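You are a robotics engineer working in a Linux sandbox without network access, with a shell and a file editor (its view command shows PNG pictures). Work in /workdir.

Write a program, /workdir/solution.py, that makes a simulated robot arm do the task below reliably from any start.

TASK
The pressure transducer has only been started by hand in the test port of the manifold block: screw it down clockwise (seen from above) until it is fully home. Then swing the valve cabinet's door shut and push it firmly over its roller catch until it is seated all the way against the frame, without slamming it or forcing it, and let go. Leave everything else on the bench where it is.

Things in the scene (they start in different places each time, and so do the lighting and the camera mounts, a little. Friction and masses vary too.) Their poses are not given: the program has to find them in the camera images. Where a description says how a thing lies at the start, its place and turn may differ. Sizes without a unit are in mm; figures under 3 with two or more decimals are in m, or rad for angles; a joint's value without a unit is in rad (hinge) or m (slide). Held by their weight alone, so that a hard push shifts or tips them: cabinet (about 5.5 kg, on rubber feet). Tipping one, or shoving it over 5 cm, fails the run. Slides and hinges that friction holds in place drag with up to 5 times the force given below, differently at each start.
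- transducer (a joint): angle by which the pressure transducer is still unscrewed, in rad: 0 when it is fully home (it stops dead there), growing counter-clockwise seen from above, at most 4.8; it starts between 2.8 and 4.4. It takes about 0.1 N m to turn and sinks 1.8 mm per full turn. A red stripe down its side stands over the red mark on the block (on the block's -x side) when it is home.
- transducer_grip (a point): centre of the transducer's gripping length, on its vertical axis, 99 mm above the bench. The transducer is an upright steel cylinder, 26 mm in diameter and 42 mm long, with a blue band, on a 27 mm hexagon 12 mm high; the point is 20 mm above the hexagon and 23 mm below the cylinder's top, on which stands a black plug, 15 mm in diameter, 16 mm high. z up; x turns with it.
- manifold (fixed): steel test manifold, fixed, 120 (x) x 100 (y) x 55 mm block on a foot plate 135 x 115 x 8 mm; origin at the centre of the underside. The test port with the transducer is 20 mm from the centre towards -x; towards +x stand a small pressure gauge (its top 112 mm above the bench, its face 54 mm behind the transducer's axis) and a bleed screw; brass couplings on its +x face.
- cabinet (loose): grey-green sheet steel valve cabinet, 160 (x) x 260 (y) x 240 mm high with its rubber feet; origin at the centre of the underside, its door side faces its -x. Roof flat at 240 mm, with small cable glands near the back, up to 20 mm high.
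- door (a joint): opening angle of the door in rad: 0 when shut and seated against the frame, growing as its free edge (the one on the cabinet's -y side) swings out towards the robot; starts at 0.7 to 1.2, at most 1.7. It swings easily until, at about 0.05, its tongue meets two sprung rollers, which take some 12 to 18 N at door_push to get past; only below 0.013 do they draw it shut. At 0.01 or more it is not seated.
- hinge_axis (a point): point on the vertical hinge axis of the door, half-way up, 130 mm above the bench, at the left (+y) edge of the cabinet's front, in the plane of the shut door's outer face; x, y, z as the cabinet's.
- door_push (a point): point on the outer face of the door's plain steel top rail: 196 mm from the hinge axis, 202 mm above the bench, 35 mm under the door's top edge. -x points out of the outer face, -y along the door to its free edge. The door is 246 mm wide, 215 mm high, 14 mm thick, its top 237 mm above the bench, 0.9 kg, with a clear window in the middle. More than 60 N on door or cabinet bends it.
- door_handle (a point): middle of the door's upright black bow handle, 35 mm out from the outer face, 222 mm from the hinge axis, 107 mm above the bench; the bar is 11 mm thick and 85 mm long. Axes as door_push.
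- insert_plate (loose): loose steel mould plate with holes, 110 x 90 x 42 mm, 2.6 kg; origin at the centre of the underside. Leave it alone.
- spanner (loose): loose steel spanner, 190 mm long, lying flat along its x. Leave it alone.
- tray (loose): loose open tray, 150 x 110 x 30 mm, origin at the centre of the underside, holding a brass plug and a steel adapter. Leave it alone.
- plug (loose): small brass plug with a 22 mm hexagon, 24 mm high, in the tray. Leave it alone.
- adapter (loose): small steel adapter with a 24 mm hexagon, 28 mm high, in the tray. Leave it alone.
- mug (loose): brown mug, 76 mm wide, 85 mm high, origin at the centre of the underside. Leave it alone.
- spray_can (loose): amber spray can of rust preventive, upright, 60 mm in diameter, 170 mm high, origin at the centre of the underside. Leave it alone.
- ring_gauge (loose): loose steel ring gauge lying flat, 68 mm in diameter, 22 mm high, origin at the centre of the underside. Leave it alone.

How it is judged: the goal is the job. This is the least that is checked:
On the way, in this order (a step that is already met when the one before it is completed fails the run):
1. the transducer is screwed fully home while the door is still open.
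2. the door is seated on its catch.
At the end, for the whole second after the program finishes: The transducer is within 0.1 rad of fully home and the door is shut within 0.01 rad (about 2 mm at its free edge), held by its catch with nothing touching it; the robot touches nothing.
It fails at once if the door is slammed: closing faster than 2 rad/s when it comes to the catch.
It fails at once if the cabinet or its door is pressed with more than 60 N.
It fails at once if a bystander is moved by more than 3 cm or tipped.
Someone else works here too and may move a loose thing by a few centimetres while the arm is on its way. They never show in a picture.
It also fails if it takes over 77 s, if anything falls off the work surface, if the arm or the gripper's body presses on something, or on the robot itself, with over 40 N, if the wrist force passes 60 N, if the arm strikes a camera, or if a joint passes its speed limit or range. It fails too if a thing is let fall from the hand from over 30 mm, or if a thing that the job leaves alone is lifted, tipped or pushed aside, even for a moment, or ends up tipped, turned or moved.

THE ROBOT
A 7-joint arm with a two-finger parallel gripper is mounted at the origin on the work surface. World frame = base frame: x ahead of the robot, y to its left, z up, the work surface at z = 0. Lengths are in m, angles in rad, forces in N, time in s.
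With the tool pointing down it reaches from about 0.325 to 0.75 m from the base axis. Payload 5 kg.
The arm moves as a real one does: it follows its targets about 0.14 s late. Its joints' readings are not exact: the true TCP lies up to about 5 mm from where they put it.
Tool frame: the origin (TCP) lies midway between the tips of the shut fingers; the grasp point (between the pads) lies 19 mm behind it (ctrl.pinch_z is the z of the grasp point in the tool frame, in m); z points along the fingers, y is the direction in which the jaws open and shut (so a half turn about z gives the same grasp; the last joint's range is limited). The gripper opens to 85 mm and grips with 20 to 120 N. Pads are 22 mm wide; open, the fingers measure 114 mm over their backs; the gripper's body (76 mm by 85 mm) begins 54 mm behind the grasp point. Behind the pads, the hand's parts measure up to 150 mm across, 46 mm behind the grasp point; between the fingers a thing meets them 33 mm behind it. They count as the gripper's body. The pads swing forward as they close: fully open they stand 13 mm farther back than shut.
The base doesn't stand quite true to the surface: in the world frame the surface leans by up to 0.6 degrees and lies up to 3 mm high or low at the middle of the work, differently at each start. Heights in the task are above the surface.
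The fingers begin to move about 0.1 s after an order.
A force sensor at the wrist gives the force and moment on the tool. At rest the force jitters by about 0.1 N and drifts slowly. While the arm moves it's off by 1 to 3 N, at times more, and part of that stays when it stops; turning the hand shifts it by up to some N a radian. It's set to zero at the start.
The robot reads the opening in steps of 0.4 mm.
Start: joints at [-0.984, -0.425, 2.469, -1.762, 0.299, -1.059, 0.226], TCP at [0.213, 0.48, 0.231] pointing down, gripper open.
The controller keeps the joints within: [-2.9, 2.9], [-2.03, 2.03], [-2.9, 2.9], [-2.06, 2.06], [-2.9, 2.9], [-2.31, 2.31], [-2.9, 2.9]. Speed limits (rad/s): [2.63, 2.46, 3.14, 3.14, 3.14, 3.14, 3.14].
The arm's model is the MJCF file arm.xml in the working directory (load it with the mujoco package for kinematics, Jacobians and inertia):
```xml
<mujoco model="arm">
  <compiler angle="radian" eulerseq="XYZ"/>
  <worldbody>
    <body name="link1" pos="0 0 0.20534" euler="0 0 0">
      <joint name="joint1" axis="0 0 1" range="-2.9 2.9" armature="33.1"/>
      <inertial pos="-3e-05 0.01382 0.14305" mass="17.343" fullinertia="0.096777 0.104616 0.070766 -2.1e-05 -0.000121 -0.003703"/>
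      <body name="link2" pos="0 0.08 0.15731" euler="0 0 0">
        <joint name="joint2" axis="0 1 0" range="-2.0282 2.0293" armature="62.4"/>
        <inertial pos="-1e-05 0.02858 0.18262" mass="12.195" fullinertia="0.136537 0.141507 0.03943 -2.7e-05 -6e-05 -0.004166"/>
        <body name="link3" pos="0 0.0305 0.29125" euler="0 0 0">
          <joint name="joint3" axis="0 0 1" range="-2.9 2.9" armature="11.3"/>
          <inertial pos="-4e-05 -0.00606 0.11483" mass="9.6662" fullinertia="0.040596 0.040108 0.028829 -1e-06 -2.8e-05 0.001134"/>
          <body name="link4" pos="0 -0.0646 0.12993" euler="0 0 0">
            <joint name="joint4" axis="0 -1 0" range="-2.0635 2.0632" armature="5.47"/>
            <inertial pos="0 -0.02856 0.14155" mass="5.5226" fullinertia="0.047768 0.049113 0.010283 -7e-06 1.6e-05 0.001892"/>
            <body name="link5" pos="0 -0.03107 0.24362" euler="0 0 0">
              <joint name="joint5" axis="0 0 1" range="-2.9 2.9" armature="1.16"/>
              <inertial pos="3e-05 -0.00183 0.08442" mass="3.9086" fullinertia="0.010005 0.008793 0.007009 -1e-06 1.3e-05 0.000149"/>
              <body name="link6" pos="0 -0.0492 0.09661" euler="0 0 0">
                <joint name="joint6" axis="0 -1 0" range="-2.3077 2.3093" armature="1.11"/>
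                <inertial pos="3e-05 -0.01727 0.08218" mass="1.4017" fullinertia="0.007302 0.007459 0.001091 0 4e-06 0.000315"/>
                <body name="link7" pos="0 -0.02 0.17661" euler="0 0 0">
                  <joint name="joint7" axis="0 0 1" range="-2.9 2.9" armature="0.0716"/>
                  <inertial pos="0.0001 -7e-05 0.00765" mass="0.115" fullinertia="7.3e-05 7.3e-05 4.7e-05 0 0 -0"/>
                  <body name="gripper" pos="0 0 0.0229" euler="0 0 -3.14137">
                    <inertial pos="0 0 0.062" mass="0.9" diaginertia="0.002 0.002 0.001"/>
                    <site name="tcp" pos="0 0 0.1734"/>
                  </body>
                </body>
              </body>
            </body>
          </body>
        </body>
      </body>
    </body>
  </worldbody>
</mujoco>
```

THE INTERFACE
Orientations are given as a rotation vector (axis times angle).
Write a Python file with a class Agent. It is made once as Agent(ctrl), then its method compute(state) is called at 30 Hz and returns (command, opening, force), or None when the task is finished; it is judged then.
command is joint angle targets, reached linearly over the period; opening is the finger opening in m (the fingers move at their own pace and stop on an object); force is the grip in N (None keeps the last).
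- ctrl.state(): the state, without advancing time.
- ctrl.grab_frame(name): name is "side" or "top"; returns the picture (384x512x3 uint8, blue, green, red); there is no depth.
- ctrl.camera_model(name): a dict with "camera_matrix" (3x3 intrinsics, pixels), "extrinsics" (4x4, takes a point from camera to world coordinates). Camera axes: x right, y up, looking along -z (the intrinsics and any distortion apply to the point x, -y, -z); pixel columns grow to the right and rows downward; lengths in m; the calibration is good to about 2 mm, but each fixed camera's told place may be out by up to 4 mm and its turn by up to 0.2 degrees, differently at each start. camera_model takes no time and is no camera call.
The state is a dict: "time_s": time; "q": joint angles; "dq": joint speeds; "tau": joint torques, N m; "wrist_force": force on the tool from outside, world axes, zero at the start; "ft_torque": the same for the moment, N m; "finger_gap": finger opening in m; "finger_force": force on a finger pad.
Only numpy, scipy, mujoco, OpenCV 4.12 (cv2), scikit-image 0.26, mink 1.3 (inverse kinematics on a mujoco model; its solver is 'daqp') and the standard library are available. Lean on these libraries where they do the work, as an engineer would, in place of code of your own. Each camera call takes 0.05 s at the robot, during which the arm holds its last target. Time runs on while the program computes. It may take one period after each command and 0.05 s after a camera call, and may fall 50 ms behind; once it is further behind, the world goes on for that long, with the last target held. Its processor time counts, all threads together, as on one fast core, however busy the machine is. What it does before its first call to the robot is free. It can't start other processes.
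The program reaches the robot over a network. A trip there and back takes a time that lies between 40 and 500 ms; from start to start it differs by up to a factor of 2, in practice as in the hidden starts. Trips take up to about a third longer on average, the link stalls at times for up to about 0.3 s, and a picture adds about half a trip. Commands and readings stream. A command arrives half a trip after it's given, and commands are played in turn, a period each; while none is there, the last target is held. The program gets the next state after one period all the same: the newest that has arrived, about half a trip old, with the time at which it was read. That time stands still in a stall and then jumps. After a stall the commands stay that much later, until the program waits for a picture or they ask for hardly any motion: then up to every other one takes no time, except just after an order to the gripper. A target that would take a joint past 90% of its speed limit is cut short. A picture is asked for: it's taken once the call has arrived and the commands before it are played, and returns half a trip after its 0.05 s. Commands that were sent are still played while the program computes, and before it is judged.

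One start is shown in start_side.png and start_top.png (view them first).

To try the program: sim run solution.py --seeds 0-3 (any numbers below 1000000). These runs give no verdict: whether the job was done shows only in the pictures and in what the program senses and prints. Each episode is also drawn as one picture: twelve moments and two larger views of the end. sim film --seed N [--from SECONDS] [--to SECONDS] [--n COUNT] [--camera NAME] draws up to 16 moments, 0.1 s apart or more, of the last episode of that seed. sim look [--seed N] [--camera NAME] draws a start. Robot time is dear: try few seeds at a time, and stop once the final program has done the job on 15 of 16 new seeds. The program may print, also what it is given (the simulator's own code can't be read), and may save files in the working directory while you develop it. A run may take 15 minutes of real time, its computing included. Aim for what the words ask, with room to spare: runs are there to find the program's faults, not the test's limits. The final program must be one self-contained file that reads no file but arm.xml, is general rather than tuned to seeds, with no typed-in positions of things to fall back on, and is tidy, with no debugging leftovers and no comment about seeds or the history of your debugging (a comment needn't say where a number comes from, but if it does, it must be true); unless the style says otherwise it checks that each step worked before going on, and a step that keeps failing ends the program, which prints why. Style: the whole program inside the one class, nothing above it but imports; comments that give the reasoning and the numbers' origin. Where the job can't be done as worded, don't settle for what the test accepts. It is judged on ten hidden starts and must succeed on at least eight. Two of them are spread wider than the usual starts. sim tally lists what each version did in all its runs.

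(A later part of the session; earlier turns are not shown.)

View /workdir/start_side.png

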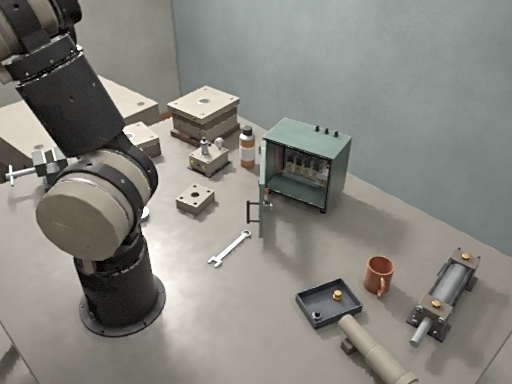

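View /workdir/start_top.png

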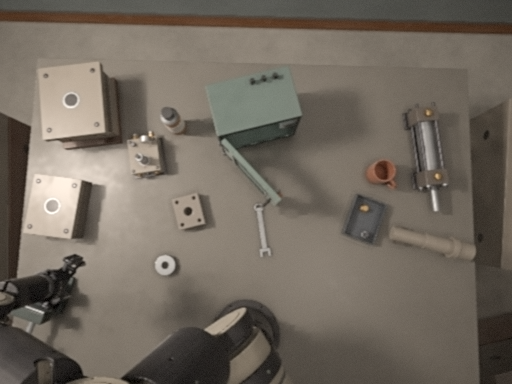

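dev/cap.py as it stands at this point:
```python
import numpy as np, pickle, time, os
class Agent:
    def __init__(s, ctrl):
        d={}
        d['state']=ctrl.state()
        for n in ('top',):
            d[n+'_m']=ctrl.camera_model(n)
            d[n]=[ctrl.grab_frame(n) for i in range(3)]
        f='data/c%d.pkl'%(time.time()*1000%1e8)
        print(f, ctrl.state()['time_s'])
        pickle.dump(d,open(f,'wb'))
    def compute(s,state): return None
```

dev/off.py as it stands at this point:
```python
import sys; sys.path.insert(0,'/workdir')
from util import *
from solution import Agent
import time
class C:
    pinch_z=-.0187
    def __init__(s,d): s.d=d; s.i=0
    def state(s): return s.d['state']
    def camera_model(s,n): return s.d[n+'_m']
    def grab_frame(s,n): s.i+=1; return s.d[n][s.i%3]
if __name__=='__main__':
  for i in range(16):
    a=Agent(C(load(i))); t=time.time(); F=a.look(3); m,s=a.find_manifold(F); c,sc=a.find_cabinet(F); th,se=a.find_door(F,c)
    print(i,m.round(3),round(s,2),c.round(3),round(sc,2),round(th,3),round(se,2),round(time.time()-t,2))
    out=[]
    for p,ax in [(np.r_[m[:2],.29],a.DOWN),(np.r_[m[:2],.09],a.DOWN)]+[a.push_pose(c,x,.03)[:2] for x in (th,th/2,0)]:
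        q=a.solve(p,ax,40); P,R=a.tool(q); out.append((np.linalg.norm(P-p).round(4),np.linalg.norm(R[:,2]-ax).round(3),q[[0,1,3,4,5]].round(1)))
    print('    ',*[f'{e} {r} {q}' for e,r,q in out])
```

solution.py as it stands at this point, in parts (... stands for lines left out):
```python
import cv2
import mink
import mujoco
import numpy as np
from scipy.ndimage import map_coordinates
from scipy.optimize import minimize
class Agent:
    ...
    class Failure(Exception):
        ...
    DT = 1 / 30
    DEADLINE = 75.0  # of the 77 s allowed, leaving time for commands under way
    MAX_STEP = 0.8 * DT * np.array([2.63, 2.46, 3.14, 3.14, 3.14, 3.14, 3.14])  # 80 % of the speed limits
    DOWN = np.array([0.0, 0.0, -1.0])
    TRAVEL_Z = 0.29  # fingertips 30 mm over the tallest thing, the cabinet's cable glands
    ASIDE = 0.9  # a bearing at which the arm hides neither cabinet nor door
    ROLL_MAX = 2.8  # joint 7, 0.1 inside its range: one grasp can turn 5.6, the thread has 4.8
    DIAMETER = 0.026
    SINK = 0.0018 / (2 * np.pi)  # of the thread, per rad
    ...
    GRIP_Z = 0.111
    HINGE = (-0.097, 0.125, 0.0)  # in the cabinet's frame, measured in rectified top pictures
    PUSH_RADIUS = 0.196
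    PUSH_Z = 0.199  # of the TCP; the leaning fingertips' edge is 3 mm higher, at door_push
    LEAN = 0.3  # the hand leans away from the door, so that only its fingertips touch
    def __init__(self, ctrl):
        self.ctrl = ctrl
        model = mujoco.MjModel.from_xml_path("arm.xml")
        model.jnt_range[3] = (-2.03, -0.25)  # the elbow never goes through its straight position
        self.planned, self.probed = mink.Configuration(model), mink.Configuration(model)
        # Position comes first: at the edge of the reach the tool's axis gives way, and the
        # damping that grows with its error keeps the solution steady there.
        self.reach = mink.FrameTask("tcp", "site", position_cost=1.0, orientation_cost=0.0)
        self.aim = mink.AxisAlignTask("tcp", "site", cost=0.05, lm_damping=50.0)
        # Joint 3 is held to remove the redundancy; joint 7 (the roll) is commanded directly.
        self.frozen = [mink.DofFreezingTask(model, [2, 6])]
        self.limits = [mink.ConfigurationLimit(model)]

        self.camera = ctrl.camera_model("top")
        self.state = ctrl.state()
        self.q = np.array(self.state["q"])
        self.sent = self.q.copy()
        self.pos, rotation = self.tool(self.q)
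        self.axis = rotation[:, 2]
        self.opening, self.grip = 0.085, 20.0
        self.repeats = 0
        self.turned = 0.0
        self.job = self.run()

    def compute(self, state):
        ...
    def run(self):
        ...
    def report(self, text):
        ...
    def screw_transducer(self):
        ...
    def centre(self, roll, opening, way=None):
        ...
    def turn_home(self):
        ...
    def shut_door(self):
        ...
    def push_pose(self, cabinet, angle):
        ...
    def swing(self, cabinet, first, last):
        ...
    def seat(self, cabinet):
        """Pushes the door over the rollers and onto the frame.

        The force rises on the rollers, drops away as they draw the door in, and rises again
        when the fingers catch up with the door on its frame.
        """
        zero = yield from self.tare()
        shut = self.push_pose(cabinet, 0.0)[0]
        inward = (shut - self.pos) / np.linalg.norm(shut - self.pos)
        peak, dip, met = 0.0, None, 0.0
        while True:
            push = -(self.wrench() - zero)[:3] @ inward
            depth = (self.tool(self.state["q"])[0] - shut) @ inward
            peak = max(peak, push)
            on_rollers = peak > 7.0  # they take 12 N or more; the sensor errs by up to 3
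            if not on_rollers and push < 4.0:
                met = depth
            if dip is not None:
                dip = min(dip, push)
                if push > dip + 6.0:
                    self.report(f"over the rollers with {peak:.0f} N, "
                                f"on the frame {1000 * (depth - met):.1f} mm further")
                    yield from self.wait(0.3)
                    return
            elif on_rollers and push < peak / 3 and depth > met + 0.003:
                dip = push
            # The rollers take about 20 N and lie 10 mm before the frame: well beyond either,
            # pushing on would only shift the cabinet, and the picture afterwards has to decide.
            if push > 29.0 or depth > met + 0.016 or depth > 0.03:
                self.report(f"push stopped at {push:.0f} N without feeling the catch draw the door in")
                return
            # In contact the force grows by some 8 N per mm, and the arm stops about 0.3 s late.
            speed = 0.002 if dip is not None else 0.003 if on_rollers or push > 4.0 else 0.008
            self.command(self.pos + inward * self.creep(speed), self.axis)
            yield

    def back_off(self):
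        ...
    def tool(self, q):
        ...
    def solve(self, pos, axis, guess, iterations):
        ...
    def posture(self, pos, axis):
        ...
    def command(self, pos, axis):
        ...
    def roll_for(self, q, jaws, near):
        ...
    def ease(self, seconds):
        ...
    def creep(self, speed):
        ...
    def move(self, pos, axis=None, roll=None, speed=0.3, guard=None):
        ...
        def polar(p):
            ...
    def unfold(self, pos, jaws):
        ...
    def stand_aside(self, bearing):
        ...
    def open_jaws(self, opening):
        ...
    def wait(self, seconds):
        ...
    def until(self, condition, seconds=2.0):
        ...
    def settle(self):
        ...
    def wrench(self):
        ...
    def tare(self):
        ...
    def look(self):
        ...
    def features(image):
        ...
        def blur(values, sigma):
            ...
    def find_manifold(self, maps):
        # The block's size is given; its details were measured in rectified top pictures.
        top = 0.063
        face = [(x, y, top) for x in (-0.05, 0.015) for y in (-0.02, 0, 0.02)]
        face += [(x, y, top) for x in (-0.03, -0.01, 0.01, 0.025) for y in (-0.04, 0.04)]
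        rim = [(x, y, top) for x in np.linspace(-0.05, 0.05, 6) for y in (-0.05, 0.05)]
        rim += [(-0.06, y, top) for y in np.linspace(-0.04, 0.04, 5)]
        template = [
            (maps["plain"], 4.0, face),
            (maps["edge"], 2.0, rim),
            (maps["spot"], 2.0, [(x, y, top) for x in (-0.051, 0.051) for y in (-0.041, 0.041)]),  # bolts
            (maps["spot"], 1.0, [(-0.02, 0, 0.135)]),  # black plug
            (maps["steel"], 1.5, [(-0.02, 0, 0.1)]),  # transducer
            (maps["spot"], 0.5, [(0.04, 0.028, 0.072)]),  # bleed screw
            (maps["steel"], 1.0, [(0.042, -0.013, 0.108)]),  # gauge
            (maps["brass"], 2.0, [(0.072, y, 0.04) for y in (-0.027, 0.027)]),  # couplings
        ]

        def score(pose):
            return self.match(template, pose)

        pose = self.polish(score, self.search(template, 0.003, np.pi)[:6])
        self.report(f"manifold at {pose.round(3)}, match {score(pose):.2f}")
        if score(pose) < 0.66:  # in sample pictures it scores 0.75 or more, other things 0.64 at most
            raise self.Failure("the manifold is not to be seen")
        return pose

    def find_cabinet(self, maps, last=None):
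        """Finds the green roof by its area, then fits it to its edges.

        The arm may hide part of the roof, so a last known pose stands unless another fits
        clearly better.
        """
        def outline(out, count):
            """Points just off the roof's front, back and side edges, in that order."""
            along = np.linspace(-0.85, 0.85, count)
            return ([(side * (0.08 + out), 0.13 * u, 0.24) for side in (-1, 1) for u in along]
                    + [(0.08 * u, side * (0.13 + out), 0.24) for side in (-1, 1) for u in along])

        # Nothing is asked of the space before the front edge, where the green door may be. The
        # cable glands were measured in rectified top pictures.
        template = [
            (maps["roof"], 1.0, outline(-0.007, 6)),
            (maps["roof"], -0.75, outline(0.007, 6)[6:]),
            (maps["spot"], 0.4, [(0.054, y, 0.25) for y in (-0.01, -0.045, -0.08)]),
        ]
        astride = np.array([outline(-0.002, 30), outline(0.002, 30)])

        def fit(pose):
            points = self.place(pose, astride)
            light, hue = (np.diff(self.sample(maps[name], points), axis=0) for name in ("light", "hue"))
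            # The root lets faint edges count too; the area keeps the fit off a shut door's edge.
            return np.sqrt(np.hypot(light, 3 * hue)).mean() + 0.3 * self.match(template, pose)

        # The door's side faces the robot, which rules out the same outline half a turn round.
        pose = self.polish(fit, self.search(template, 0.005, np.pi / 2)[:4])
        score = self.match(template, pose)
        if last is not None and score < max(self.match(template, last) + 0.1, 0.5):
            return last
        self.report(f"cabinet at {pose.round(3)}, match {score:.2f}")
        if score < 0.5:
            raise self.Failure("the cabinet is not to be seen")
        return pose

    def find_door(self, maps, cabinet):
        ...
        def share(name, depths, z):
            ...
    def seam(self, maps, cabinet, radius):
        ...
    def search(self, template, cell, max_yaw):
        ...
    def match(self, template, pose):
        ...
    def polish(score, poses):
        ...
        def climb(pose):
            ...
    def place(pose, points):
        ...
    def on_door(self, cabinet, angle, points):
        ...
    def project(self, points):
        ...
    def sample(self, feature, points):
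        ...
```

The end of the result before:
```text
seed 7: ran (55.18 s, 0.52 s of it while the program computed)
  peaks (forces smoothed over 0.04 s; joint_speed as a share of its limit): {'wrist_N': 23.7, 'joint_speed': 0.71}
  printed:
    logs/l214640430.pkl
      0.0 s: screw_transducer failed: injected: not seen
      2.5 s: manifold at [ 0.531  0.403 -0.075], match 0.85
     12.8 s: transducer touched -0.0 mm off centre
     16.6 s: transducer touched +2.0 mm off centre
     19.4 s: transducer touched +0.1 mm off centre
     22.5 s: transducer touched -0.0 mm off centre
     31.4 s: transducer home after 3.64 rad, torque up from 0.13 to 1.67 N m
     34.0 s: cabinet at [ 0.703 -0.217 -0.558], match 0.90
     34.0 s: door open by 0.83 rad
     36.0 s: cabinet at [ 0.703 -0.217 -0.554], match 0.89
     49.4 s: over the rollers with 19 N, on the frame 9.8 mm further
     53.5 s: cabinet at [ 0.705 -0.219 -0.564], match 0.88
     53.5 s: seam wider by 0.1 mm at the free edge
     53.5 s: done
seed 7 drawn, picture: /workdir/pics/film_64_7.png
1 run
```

```bash
cd /workdir; python - <<'E'
s=open('solution.py').read()
a="# The rollers take about 20 N and lie 10 mm before the frame: well beyond either,"
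assert a in s
s=s.replace(a,"# The rollers measure about 20 N at the wrist and lie 10 mm before the frame: well beyond either,")
s=s.replace("        self.repeats = 0\n        self.turned = 0.0\n","        self.repeats = 0  # periods for which no new reading has arrived\n        self.turned = 0.0  # on the transducer, over all grasps\n")
open('solution.py','w').write(s)
E
for r in 2000-2003 2004-2007; do sim run solution.py --seeds $r; done | tee /tmp/f1.txt | grep -v -e printed -e 'cabinet at' | cut -c1-140
```

```text
seed 2000: ran (50.33 s, 0.46 s of it while the program computed)
  peaks (forces smoothed over 0.04 s; joint_speed as a share of its limit): {'wrist_N': 24.55, 'joint_speed': 0.72}
      0.0 s: manifold at [0.407 0.197 0.311], match 0.87
      9.7 s: transducer touched +3.3 mm off centre
     13.8 s: transducer touched -2.2 mm off centre
     17.4 s: transducer touched +0.9 mm off centre
     20.4 s: transducer touched +0.0 mm off centre
     26.4 s: transducer home after 2.83 rad, torque up from 0.08 to 1.67 N m
     28.9 s: door open by 1.02 rad
     44.4 s: over the rollers with 20 N, on the frame 9.7 mm further
     48.7 s: seam wider by -0.1 mm at the free edge
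     48.7 s: done
seed 2001: ran (52.22 s, 0.47 s of it while the program computed)
  peaks (forces smoothed over 0.04 s; joint_speed as a share of its limit): {'wrist_N': 25.64, 'joint_speed': 0.72}
      0.0 s: manifold at [0.562 0.275 0.075], match 0.84
      9.5 s: transducer touched +2.6 mm off centre
     13.7 s: transducer touched -2.4 mm off centre
     17.8 s: transducer touched +0.1 mm off centre
     20.9 s: transducer touched -0.0 mm off centre
     28.1 s: transducer home after 3.08 rad, torque up from 0.26 to 2.02 N m
     31.4 s: door open by 0.91 rad
     46.2 s: over the rollers with 20 N, on the frame 9.8 mm further
     50.5 s: seam wider by 0.0 mm at the free edge
     50.5 s: done
seed 2002: ran (55.55 s, 0.5 s of it while the program computed)
  peaks (forces smoothed over 0.04 s; joint_speed as a share of its limit): {'wrist_N': 23.39, 'joint_speed': 0.72}
      0.0 s: manifold at [0.612 0.358 0.333], match 0.71
      9.4 s: transducer touched +5.4 mm off centre
     13.7 s: transducer touched -0.1 mm off centre
     17.3 s: transducer touched +0.5 mm off centre
     20.8 s: transducer touched +0.0 mm off centre
     31.7 s: transducer home after 4.15 rad, torque up from 0.15 to 1.78 N m
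     34.9 s: door open by 1.03 rad
     49.8 s: over the rollers with 20 N, on the frame 9.6 mm further
     53.9 s: seam wider by -0.0 mm at the free edge
     53.9 s: done
seed 2003: ran (52.43 s, 0.43 s of it while the program computed)
  peaks (forces smoothed over 0.04 s; joint_speed as a share of its limit): {'wrist_N': 25.05, 'joint_speed': 0.72}
      0.0 s: manifold at [0.488 0.201 0.05 ], match 0.88
      9.6 s: transducer touched +2.4 mm off centre
     13.1 s: transducer touched -3.9 mm off centre
     16.8 s: transducer touched +0.5 mm off centre
     19.9 s: transducer touched -0.0 mm off centre
     28.8 s: transducer home after 3.63 rad, torque up from 0.11 to 1.70 N m
     31.6 s: door open by 1.18 rad
     46.9 s: over the rollers with 20 N, on the frame 9.8 mm further
     50.7 s: seam wider by -0.2 mm at the free edge
     50.7 s: done
seed 2000 drawn, picture: /workdir/pics/film_68_2000.png
seed 2001 drawn, picture: /workdir/pics/film_68_2001.png
seed 2002 drawn, picture: /workdir/pics/film_68_2002.png
seed 2003 drawn, picture: /workdir/pics/film_68_2003.png
4 run
seed 2004: ran (52.44 s, 0.49 s of it while the program computed)
  peaks (forces smoothed over 0.04 s; joint_speed as a share of its limit): {'wrist_N': 24.38, 'joint_speed': 0.71}
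      0.0 s: manifold at [ 0.635  0.26  -0.239], match 0.82
      9.7 s: transducer touched -2.6 mm off centre
     13.8 s: transducer touched +2.0 mm off centre
     16.6 s: transducer touched +0.3 mm off centre
     19.6 s: transducer touched -0.0 mm off centre
     28.9 s: transducer home after 3.80 rad, torque up from -0.00 to 1.39 N m
     32.3 s: door open by 0.96 rad
     46.7 s: over the rollers with 20 N, on the frame 9.6 mm further
     50.8 s: seam wider by 0.0 mm at the free edge
     50.8 s: done
seed 2005: ran (53.28 s, 0.44 s of it while the program computed)
  peaks (forces smoothed over 0.04 s; joint_speed as a share of its limit): {'wrist_N': 25.9, 'joint_speed': 0.71}
      0.0 s: manifold at [ 0.498  0.316 -0.58 ], match 0.85
     10.3 s: transducer touched -0.0 mm off centre
     13.9 s: transducer touched +2.4 mm off centre
     16.6 s: transducer touched +0.1 mm off centre
     19.5 s: transducer touched -0.3 mm off centre
     30.7 s: transducer home after 4.27 rad, torque up from 0.13 to 1.64 N m
     33.8 s: door open by 0.70 rad
     47.4 s: over the rollers with 20 N, on the frame 9.7 mm further
     51.6 s: seam wider by 0.1 mm at the free edge
     51.6 s: done
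seed 2006: ran (51.43 s, 0.5 s of it while the program computed)
  peaks (forces smoothed over 0.04 s; joint_speed as a share of its limit): {'wrist_N': 24.6, 'joint_speed': 0.7}
      0.0 s: manifold at [0.52  0.294 0.443], match 0.68
      9.9 s: transducer touched -1.8 mm off centre
     13.8 s: transducer touched -0.1 mm off centre
     17.4 s: transducer touched +0.0 mm off centre
     20.5 s: transducer touched +0.0 mm off centre
     28.1 s: transducer home after 3.31 rad, torque up from 0.15 to 1.54 N m
     31.2 s: door open by 0.83 rad
     45.5 s: over the rollers with 20 N, on the frame 9.8 mm further
     49.8 s: seam wider by 0.1 mm at the free edge
     49.8 s: done
seed 2007: ran (52.09 s, 0.47 s of it while the program computed)
  peaks (forces smoothed over 0.04 s; joint_speed as a share of its limit): {'wrist_N': 24.77, 'joint_speed': 0.71}
      0.0 s: manifold at [ 0.455  0.294 -0.081], match 0.86
      9.8 s: transducer touched -0.9 mm off centre
     13.4 s: transducer touched +1.6 mm off centre
     16.2 s: transducer touched +0.3 mm off centre
     19.3 s: transducer touched -0.0 mm off centre
     28.7 s: transducer home after 3.73 rad, torque up from 0.17 to 1.76 N m
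     31.4 s: door open by 0.84 rad
     46.0 s: over the rollers with 20 N, on the frame 9.7 mm further
     50.4 s: seam wider by 0.1 mm at the free edge
     50.4 s: done
seed 2004 drawn, picture: /workdir/pics/film_72_2004.png
seed 2005 drawn, picture: /workdir/pics/film_72_2005.png
seed 2006 drawn, picture: /workdir/pics/film_72_2006.png
seed 2007 drawn, picture: /workdir/pics/film_72_2007.png
4 run
```

```bash
cd /workdir; for s in 2002 2006; do sim run dev/cap.py --seeds $s >/dev/null; mv $(ls -t data/c*.pkl | head -1) data/s$s.pkl; done
cat > dev/mf.py <<'E'
from off import *
import os
L=[]
for i in (2006,2002,43,35,0):
    d=load(i); a=Agent(C(d)); a.report=lambda t:None; F=a.look(); keep={}; S=a.search
    def spy(t,*c): keep['t']=t; return S(t,*c)
    a.search=spy; m=a.find_manifold(F); t=keep['t']
    print(i,round(a.match(t,m),2),[round(float(a.sample(f,a.place(m,p)).mean()),2) for f,w,p in t])
    u,v=a.project(a.place(m,(0,0,.063))).astype(int); cr=lambda x:cv2.resize(x[v-45:v+45,u-45:u+45],None,fx=3.5,fy=3.5,interpolation=cv2.INTER_CUBIC)
    L.append(np.hstack([cr(d['top'][0])]+[cv2.cvtColor(cr((F[k]*255).clip(0,255).astype('uint8')),8) for k in('plain','edge','spot','steel','brass')]))
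cv2.imwrite('pics/c.png',np.vstack(L))
E
python dev/mf.py
```

View /workdir/pics/c.png

```text
2006 0.68 [0.75, 0.85, 0.38, 0.72, 0.72, 0.46, 0.67, 0.67]
2002 0.71 [0.93, 0.77, 0.1, 1.0, 0.65, 0.14, 1.0, 0.71]
43 0.76 [0.95, 0.92, 0.1, 0.98, 0.32, 0.68, 1.0, 1.0]
35 0.77 [0.94, 0.77, 0.42, 0.7, 0.53, 0.54, 1.0, 0.97]
0 0.87 [0.95, 0.83, 0.66, 1.0, 0.81, 1.0, 1.0, 0.86]
```

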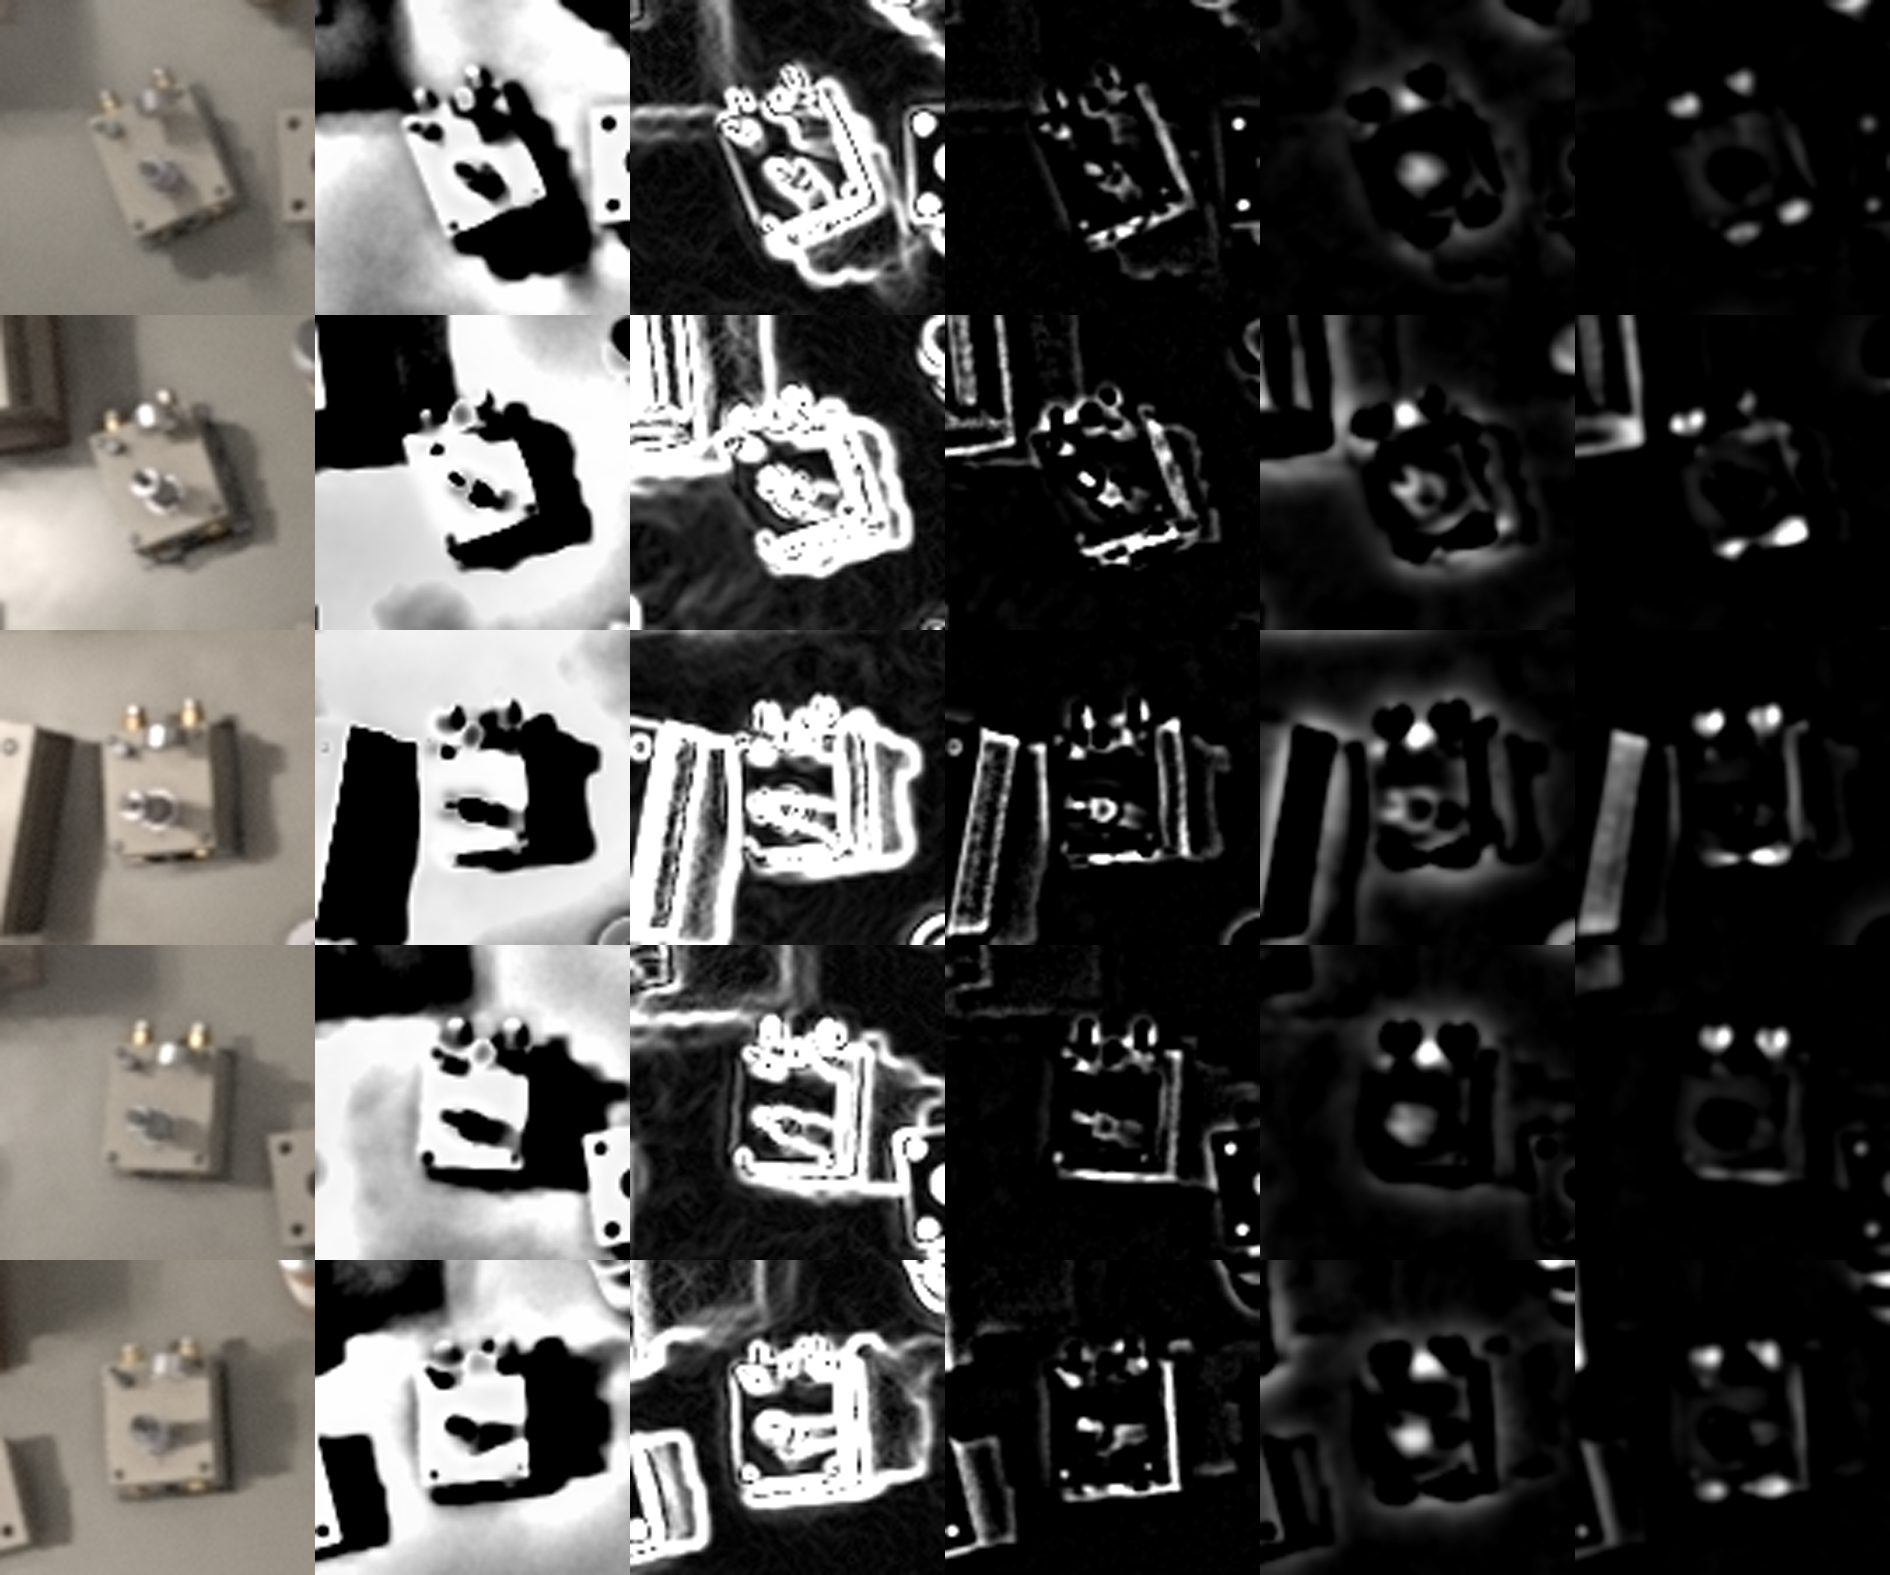

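```bash
cd /workdir; cat > dev/w.py <<'E'
from off import *
import glob,re
from multiprocessing import Pool
def tmpl(maps,W):
    top=.063
    face = [(x, y, top) for x in (-0.05, 0.015) for y in (-0.02, 0, 0.02)]+[(x, y, top) for x in (-0.03, -0.01, 0.01, 0.025) for y in (-0.04, 0.04)]
    rim = [(x, y, top) for x in np.linspace(-0.05, 0.05, 6) for y in (-0.05, 0.05)]+[(-0.06, y, top) for y in np.linspace(-0.04, 0.04, 5)]
    T=[(maps['plain'],face),(maps['edge'],rim),(maps['spot'],[(x, y, top) for x in (-0.051, 0.051) for y in (-0.041, 0.041)]),(maps['spot'],[(-.02,0,.135)]),(maps['steel'],[(-.02,0,.1)]),(maps['spot'],[(.04,.028,.072)]),(maps['steel'],[(.042,-.013,.108)]),(maps['brass'],[(.072,y,.04) for y in(-.027,.027)]),
       (maps['brass'],[(-.062,y,.035) for y in(-.028,.028)]),(1-maps['edge'],face),(maps['beige'],face),(maps['edge'],[(-.02+x,y,.12) for x,y in((.008,0),(-.008,0),(0,.008),(0,-.008))])]
    return [(f,w,p) for (f,p),w in zip(T,W)]
def one(arg):
    i,W=arg
    d=load(i); a=Agent(C(d)); a.report=lambda t:None; F=a.look(); m=a.find_manifold(F)
    b,g,r=cv2.split(np.mean(d['top'],0).astype('f')+5); w=np.log(r/b); F['beige']=np.exp(-((cv2.GaussianBlur(w,(0,0),1)-np.median(w))/.12)**2)
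    T=tmpl(F,W); U=[t for t in T if t[1]]; sc=lambda p:a.match(U,p); R=a.search(U,.003,np.pi); best=a.polish(sc,R[:6])
    far=[r for r in R if np.hypot(*(r-m)[:2])>.05][:5]; near=[r for r in R if np.hypot(*(r-m)[:2])<=.05 and abs(r[2]-m[2])>.3][:3]
    o=a.polish(sc,far); n=a.polish(sc,near) if near else o
    terms=lambda p:[a.sample(f,a.place(p,P)).mean() for f,w,P in T]
    return i,sc(best),sc(o),sc(n) if abs(n[2]-m[2])>.2 else 0,np.linalg.norm(a.place(best,(-.02,0,0))-a.place(m,(-.02,0,0))),terms(best),terms(o)
if __name__=='__main__':
    cv2.setNumThreads(1); np.set_printoptions(precision=2,suppress=True,linewidth=150)
    ids=sorted(int(re.findall(r'\d+',f)[0]) for f in glob.glob('data/s*.pkl'))
    for W in eval(sys.argv[1]):
        with Pool(4) as P: R=P.map(one,[(i,W) for i in ids])
        S=np.array([r[1:5] for r in R]); A=np.array([r[5] for r in R]); B=np.array([r[6] for r in R])
        print(W,len(ids)); print(' true lowest',np.sort(S[:,0])[:4],'other highest',np.sort(S[:,1])[-4:],'min margin',(S[:,0]-S[:,1]).min().round(2),'yaw margin',(S[:,0]-S[:,2]).min().round(2),'shift mm',(S[:,3].max()*1e3).round(1))
        print(' true ',A.mean(0),'\n  std ',A.std(0),'\n false',B.mean(0))
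E
python dev/w.py "[[4,2,2,1,1.5,.5,1,2,0,0,0,0],[3,2,1,1,1.5,.3,1.5,2.5,1,2,1,1]]"
```

```text
[4, 2, 2, 1, 1.5, 0.5, 1, 2, 0, 0, 0, 0] 47
 true lowest [0.68 0.71 0.76 0.77] other highest [0.61 0.62 0.64 0.64] min margin 0.1 yaw margin 0.06 shift mm 0.0
 true  [0.91 0.87 0.56 0.96 0.75 0.79 0.94 0.89 0.59 0.73 0.96 0.93] 
  std  [0.04 0.04 0.15 0.08 0.14 0.22 0.1  0.13 0.19 0.07 0.01 0.06] 
 false [ 0.72  0.48  0.24  0.55  0.18  0.22  0.85  0.9  -0.01  0.65  0.93  0.62]
[3, 2, 1, 1, 1.5, 0.3, 1.5, 2.5, 1, 2, 1, 1] 47
 true lowest [0.72 0.79 0.79 0.79] other highest [0.65 0.65 0.68 0.68] min margin 0.1 yaw margin 0.15 shift mm 2.8
 true  [0.91 0.88 0.47 0.94 0.76 0.8  0.96 0.92 0.6  0.73 0.96 0.93] 
  std  [0.04 0.05 0.15 0.08 0.13 0.24 0.08 0.12 0.19 0.06 0.01 0.05] 
 false [0.69 0.44 0.09 0.74 0.14 0.08 0.89 0.96 0.05 0.69 0.96 0.8 ]
```

```bash
cd /workdir; python dev/w.py "[[4,4,1,1,2,.5,1,2,2,0,0,0],[4,4,1,1,2.5,.5,1,1.5,1.5,0,0,1],[3,4,1,1,2.5,.5,1,1.5,2,1.5,0,1]]"
```

```text
[4, 4, 1, 1, 2, 0.5, 1, 2, 2, 0, 0, 0] 47
 true lowest [0.71 0.75 0.77 0.78] other highest [0.58 0.59 0.6  0.62] min margin 0.2 yaw margin 0.16 shift mm 2.9
 true  [0.91 0.88 0.43 0.94 0.77 0.87 0.95 0.92 0.61 0.72 0.96 0.92] 
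  std  [0.04 0.04 0.15 0.08 0.14 0.18 0.08 0.12 0.19 0.07 0.01 0.06] 
 false [0.61 0.56 0.16 0.41 0.76 0.25 0.31 0.34 0.67 0.56 0.77 0.64]
multiprocessing.pool.RemoteTraceback: 
"""
Traceback (most recent call last):
  File "/workdir/dev/w.py", line 17, in one
    o=a.polish(sc,far); n=a.polish(sc,near) if near else o
  File "/workdir/solution.py", line 578, in polish
    return max(map(climb, poses), key=score)
ValueError: max() iterable argument is empty
"""

The above exception was the direct cause of the following exception:

Traceback (most recent call last):
  File "/workdir/dev/w.py", line 24, in <module>
    with Pool(4) as P: R=P.map(one,[(i,W) for i in ids])
                         ~~~~~^^^^^^^^^^^^^^^^^^^^^^^^^^
ValueError: max() iterable argument is empty
```

```bash
cd /workdir; sed -i 's/o=a.polish(sc,far);/o=a.polish(sc,far or [m+[.3,0,0]]);/' dev/w.py; python dev/w.py "[[4,4,2,1,2,.5,1,2,2,0,0,0],[4,4,1.5,1,2.5,.5,1.5,2,1.5,0,0,0]]"
```

```text
[4, 4, 2, 1, 2, 0.5, 1, 2, 2, 0, 0, 0] 47
 true lowest [0.69 0.72 0.75 0.75] other highest [0.57 0.58 0.59 0.6 ] min margin 0.17 yaw margin 0.12 shift mm 1.9
 true  [0.91 0.88 0.52 0.95 0.76 0.8  0.94 0.9  0.6  0.73 0.96 0.92] 
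  std  [0.04 0.04 0.15 0.08 0.14 0.22 0.1  0.13 0.19 0.07 0.01 0.06] 
 false [0.61 0.57 0.28 0.36 0.74 0.25 0.31 0.33 0.65 0.55 0.77 0.61]
[4, 4, 1.5, 1, 2.5, 0.5, 1.5, 2, 1.5, 0, 0, 0] 47
 true lowest [0.7  0.75 0.76 0.77] other highest [0.58 0.58 0.59 0.61] min margin 0.2 yaw margin 0.14 shift mm 2.4
 true  [0.91 0.88 0.48 0.94 0.76 0.82 0.95 0.91 0.61 0.72 0.96 0.92] 
  std  [0.04 0.04 0.15 0.08 0.14 0.21 0.08 0.12 0.19 0.06 0.01 0.06] 
 false [0.57 0.58 0.23 0.48 0.7  0.3  0.58 0.45 0.41 0.49 0.78 0.71]
```

```bash
cd /workdir; python - <<'E'
s=open('solution.py').read()
i=s.index('        template = [\n            (maps["plain"]'); j=s.index("        def score(pose)")
s=s[:i]+'''        # The small dark spots count for less, because glints can wash them out.
        template = [
            (maps["plain"], 4.0, face),
            (maps["edge"], 4.0, rim),
            (maps["spot"], 1.5, [(x, y, top) for x in (-0.051, 0.051) for y in (-0.041, 0.041)]),  # bolts
            (maps["spot"], 1.0, [(-0.02, 0, 0.135)]),  # black plug
            (maps["steel"], 2.5, [(-0.02, 0, 0.1)]),  # transducer
            (maps["spot"], 0.5, [(0.04, 0.028, 0.072)]),  # bleed screw
            (maps["steel"], 1.5, [(0.042, -0.013, 0.108)]),  # gauge
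            (maps["brass"], 2.0, [(0.072, y, 0.04) for y in (-0.027, 0.027)]),  # couplings
            (maps["brass"], 1.5, [(-0.062, y, 0.035) for y in (-0.028, 0.028)]),  # plugs in the -x face
        ]

'''+s[j:]
a="0.66:  # in sample pictures it scores 0.75 or more, other things 0.64 at most"
assert a in s
s=s.replace(a,"0.62:  # in sample pictures it scores 0.70 or more, other things 0.61 at most")
open('solution.py','w').write(s)
E
md5sum solution.py; for r in 3000-3003 3004-3007; do sim run solution.py --seeds $r; done | tee /tmp/f2.txt | grep -v -e printed -e 'run$' -e touched | cut -c1-140
```

```text
d43a50059aed01d137ecc5d83680fbe9  solution.py
seed 3000: ran (49.75 s, 0.47 s of it while the program computed)
  peaks (forces smoothed over 0.04 s; joint_speed as a share of its limit): {'wrist_N': 26.47, 'joint_speed': 0.73}
      0.0 s: manifold at [ 0.536  0.185 -0.108], match 0.80
     26.9 s: transducer home after 3.00 rad, torque up from 0.22 to 1.56 N m
     29.8 s: cabinet at [ 0.677 -0.12   0.116], match 0.95
     29.8 s: door open by 0.83 rad
     44.0 s: over the rollers with 20 N, on the frame 9.6 mm further
     48.1 s: cabinet at [ 0.675 -0.12   0.119], match 0.95
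     48.1 s: seam wider by 0.0 mm at the free edge
     48.1 s: done
seed 3001: ran (52.96 s, 0.42 s of it while the program computed)
  peaks (forces smoothed over 0.04 s; joint_speed as a share of its limit): {'wrist_N': 25.25, 'joint_speed': 0.71}
      0.0 s: manifold at [ 0.534  0.238 -0.554], match 0.86
     29.3 s: transducer home after 3.98 rad, torque up from 0.08 to 1.63 N m
     32.3 s: cabinet at [ 0.672 -0.176  0.03 ], match 0.94
     32.3 s: door open by 0.73 rad
     47.0 s: over the rollers with 19 N, on the frame 9.9 mm further
     51.3 s: cabinet at [ 0.67  -0.173  0.024], match 0.93
     51.3 s: seam wider by 0.2 mm at the free edge
     51.3 s: done
seed 3002: ran (50.67 s, 0.47 s of it while the program computed)
  peaks (forces smoothed over 0.04 s; joint_speed as a share of its limit): {'wrist_N': 26.25, 'joint_speed': 0.73}
      0.0 s: manifold at [ 0.532  0.304 -0.029], match 0.85
     26.9 s: transducer home after 3.07 rad, torque up from 0.11 to 1.42 N m
     30.0 s: cabinet at [ 0.663 -0.175  0.036], match 0.83
     30.0 s: door open by 0.77 rad
     44.7 s: over the rollers with 20 N, on the frame 9.8 mm further
     49.0 s: cabinet at [ 0.66  -0.174  0.039], match 0.88
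     49.0 s: seam wider by 0.0 mm at the free edge
     49.0 s: done
seed 3003: ran (49.62 s, 0.4 s of it while the program computed)
  peaks (forces smoothed over 0.04 s; joint_speed as a share of its limit): {'wrist_N': 23.6, 'joint_speed': 0.72}
      0.0 s: manifold at [ 0.561  0.204 -0.197], match 0.85
     27.5 s: transducer home after 3.24 rad, torque up from 0.30 to 1.81 N m
     30.5 s: cabinet at [ 0.715 -0.005  0.331], match 0.97
     30.5 s: door open by 0.76 rad
     44.1 s: over the rollers with 19 N, on the frame 9.9 mm further
     48.0 s: cabinet at [ 0.713 -0.006  0.33 ], match 0.95
     48.0 s: seam wider by 0.2 mm at the free edge
     48.0 s: done
seed 3000 drawn, picture: /workdir/pics/film_78_3000.png
seed 3001 drawn, picture: /workdir/pics/film_78_3001.png
seed 3002 drawn, picture: /workdir/pics/film_78_3002.png
seed 3003 drawn, picture: /workdir/pics/film_78_3003.png
seed 3004: ran (53.0 s, 0.49 s of it while the program computed)
  peaks (forces smoothed over 0.04 s; joint_speed as a share of its limit): {'wrist_N': 25.97, 'joint_speed': 0.71}
      0.0 s: manifold at [ 0.585  0.308 -0.6  ], match 0.79
     30.1 s: transducer home after 4.26 rad, torque up from 0.13 to 1.64 N m
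     33.3 s: cabinet at [ 0.748 -0.034 -0.162], match 0.94
     33.3 s: door open by 0.81 rad
     47.3 s: over the rollers with 21 N, on the frame 9.5 mm further
     51.3 s: cabinet at [ 0.746 -0.033 -0.156], match 0.92
     51.3 s: seam wider by -0.1 mm at the free edge
     51.3 s: done
seed 3005: ran (53.93 s, 0.48 s of it while the program computed)
  peaks (forces smoothed over 0.04 s; joint_speed as a share of its limit): {'wrist_N': 24.42, 'joint_speed': 0.72}
      0.0 s: manifold at [0.429 0.257 0.242], match 0.75
     30.0 s: transducer home after 3.87 rad, torque up from 0.32 to 1.91 N m
     32.7 s: cabinet at [ 0.681 -0.224 -0.304], match 0.94
     32.7 s: door open by 1.09 rad
     47.9 s: over the rollers with 19 N, on the frame 9.8 mm further
     52.1 s: cabinet at [ 0.679 -0.223 -0.301], match 0.96
     52.1 s: seam wider by -0.1 mm at the free edge
     52.1 s: done
seed 3006: ran (52.68 s, 0.47 s of it while the program computed)
  peaks (forces smoothed over 0.04 s; joint_speed as a share of its limit): {'wrist_N': 23.21, 'joint_speed': 0.71}
      0.0 s: manifold at [ 0.419  0.266 -0.072], match 0.78
     29.3 s: transducer home after 3.90 rad, torque up from 0.19 to 1.97 N m
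     31.9 s: cabinet at [ 0.642 -0.228  0.052], match 0.84
     31.9 s: door open by 0.73 rad
     46.5 s: over the rollers with 19 N, on the frame 10.0 mm further
     51.0 s: cabinet at [ 0.639 -0.228  0.052], match 0.87
     51.0 s: seam wider by 0.4 mm at the free edge
     51.0 s: done
seed 3007: ran (49.8 s, 0.47 s of it while the program computed)
  peaks (forces smoothed over 0.04 s; joint_speed as a share of its limit): {'wrist_N': 25.14, 'joint_speed': 0.73}
      0.0 s: manifold at [0.508 0.154 0.07 ], match 0.88
     26.8 s: transducer home after 2.90 rad, torque up from 0.14 to 1.65 N m
     29.5 s: cabinet at [ 0.7   -0.145  0.08 ], match 0.90
     29.5 s: door open by 0.88 rad
     43.9 s: over the rollers with 19 N, on the frame 9.7 mm further
     48.1 s: cabinet at [ 0.697 -0.145  0.077], match 0.92
     48.1 s: seam wider by -0.0 mm at the free edge
     48.1 s: done
seed 3004 drawn, picture: /workdir/pics/film_82_3004.png
seed 3005 drawn, picture: /workdir/pics/film_82_3005.png
seed 3006 drawn, picture: /workdir/pics/film_82_3006.png
seed 3007 drawn, picture: /workdir/pics/film_82_3007.png
```

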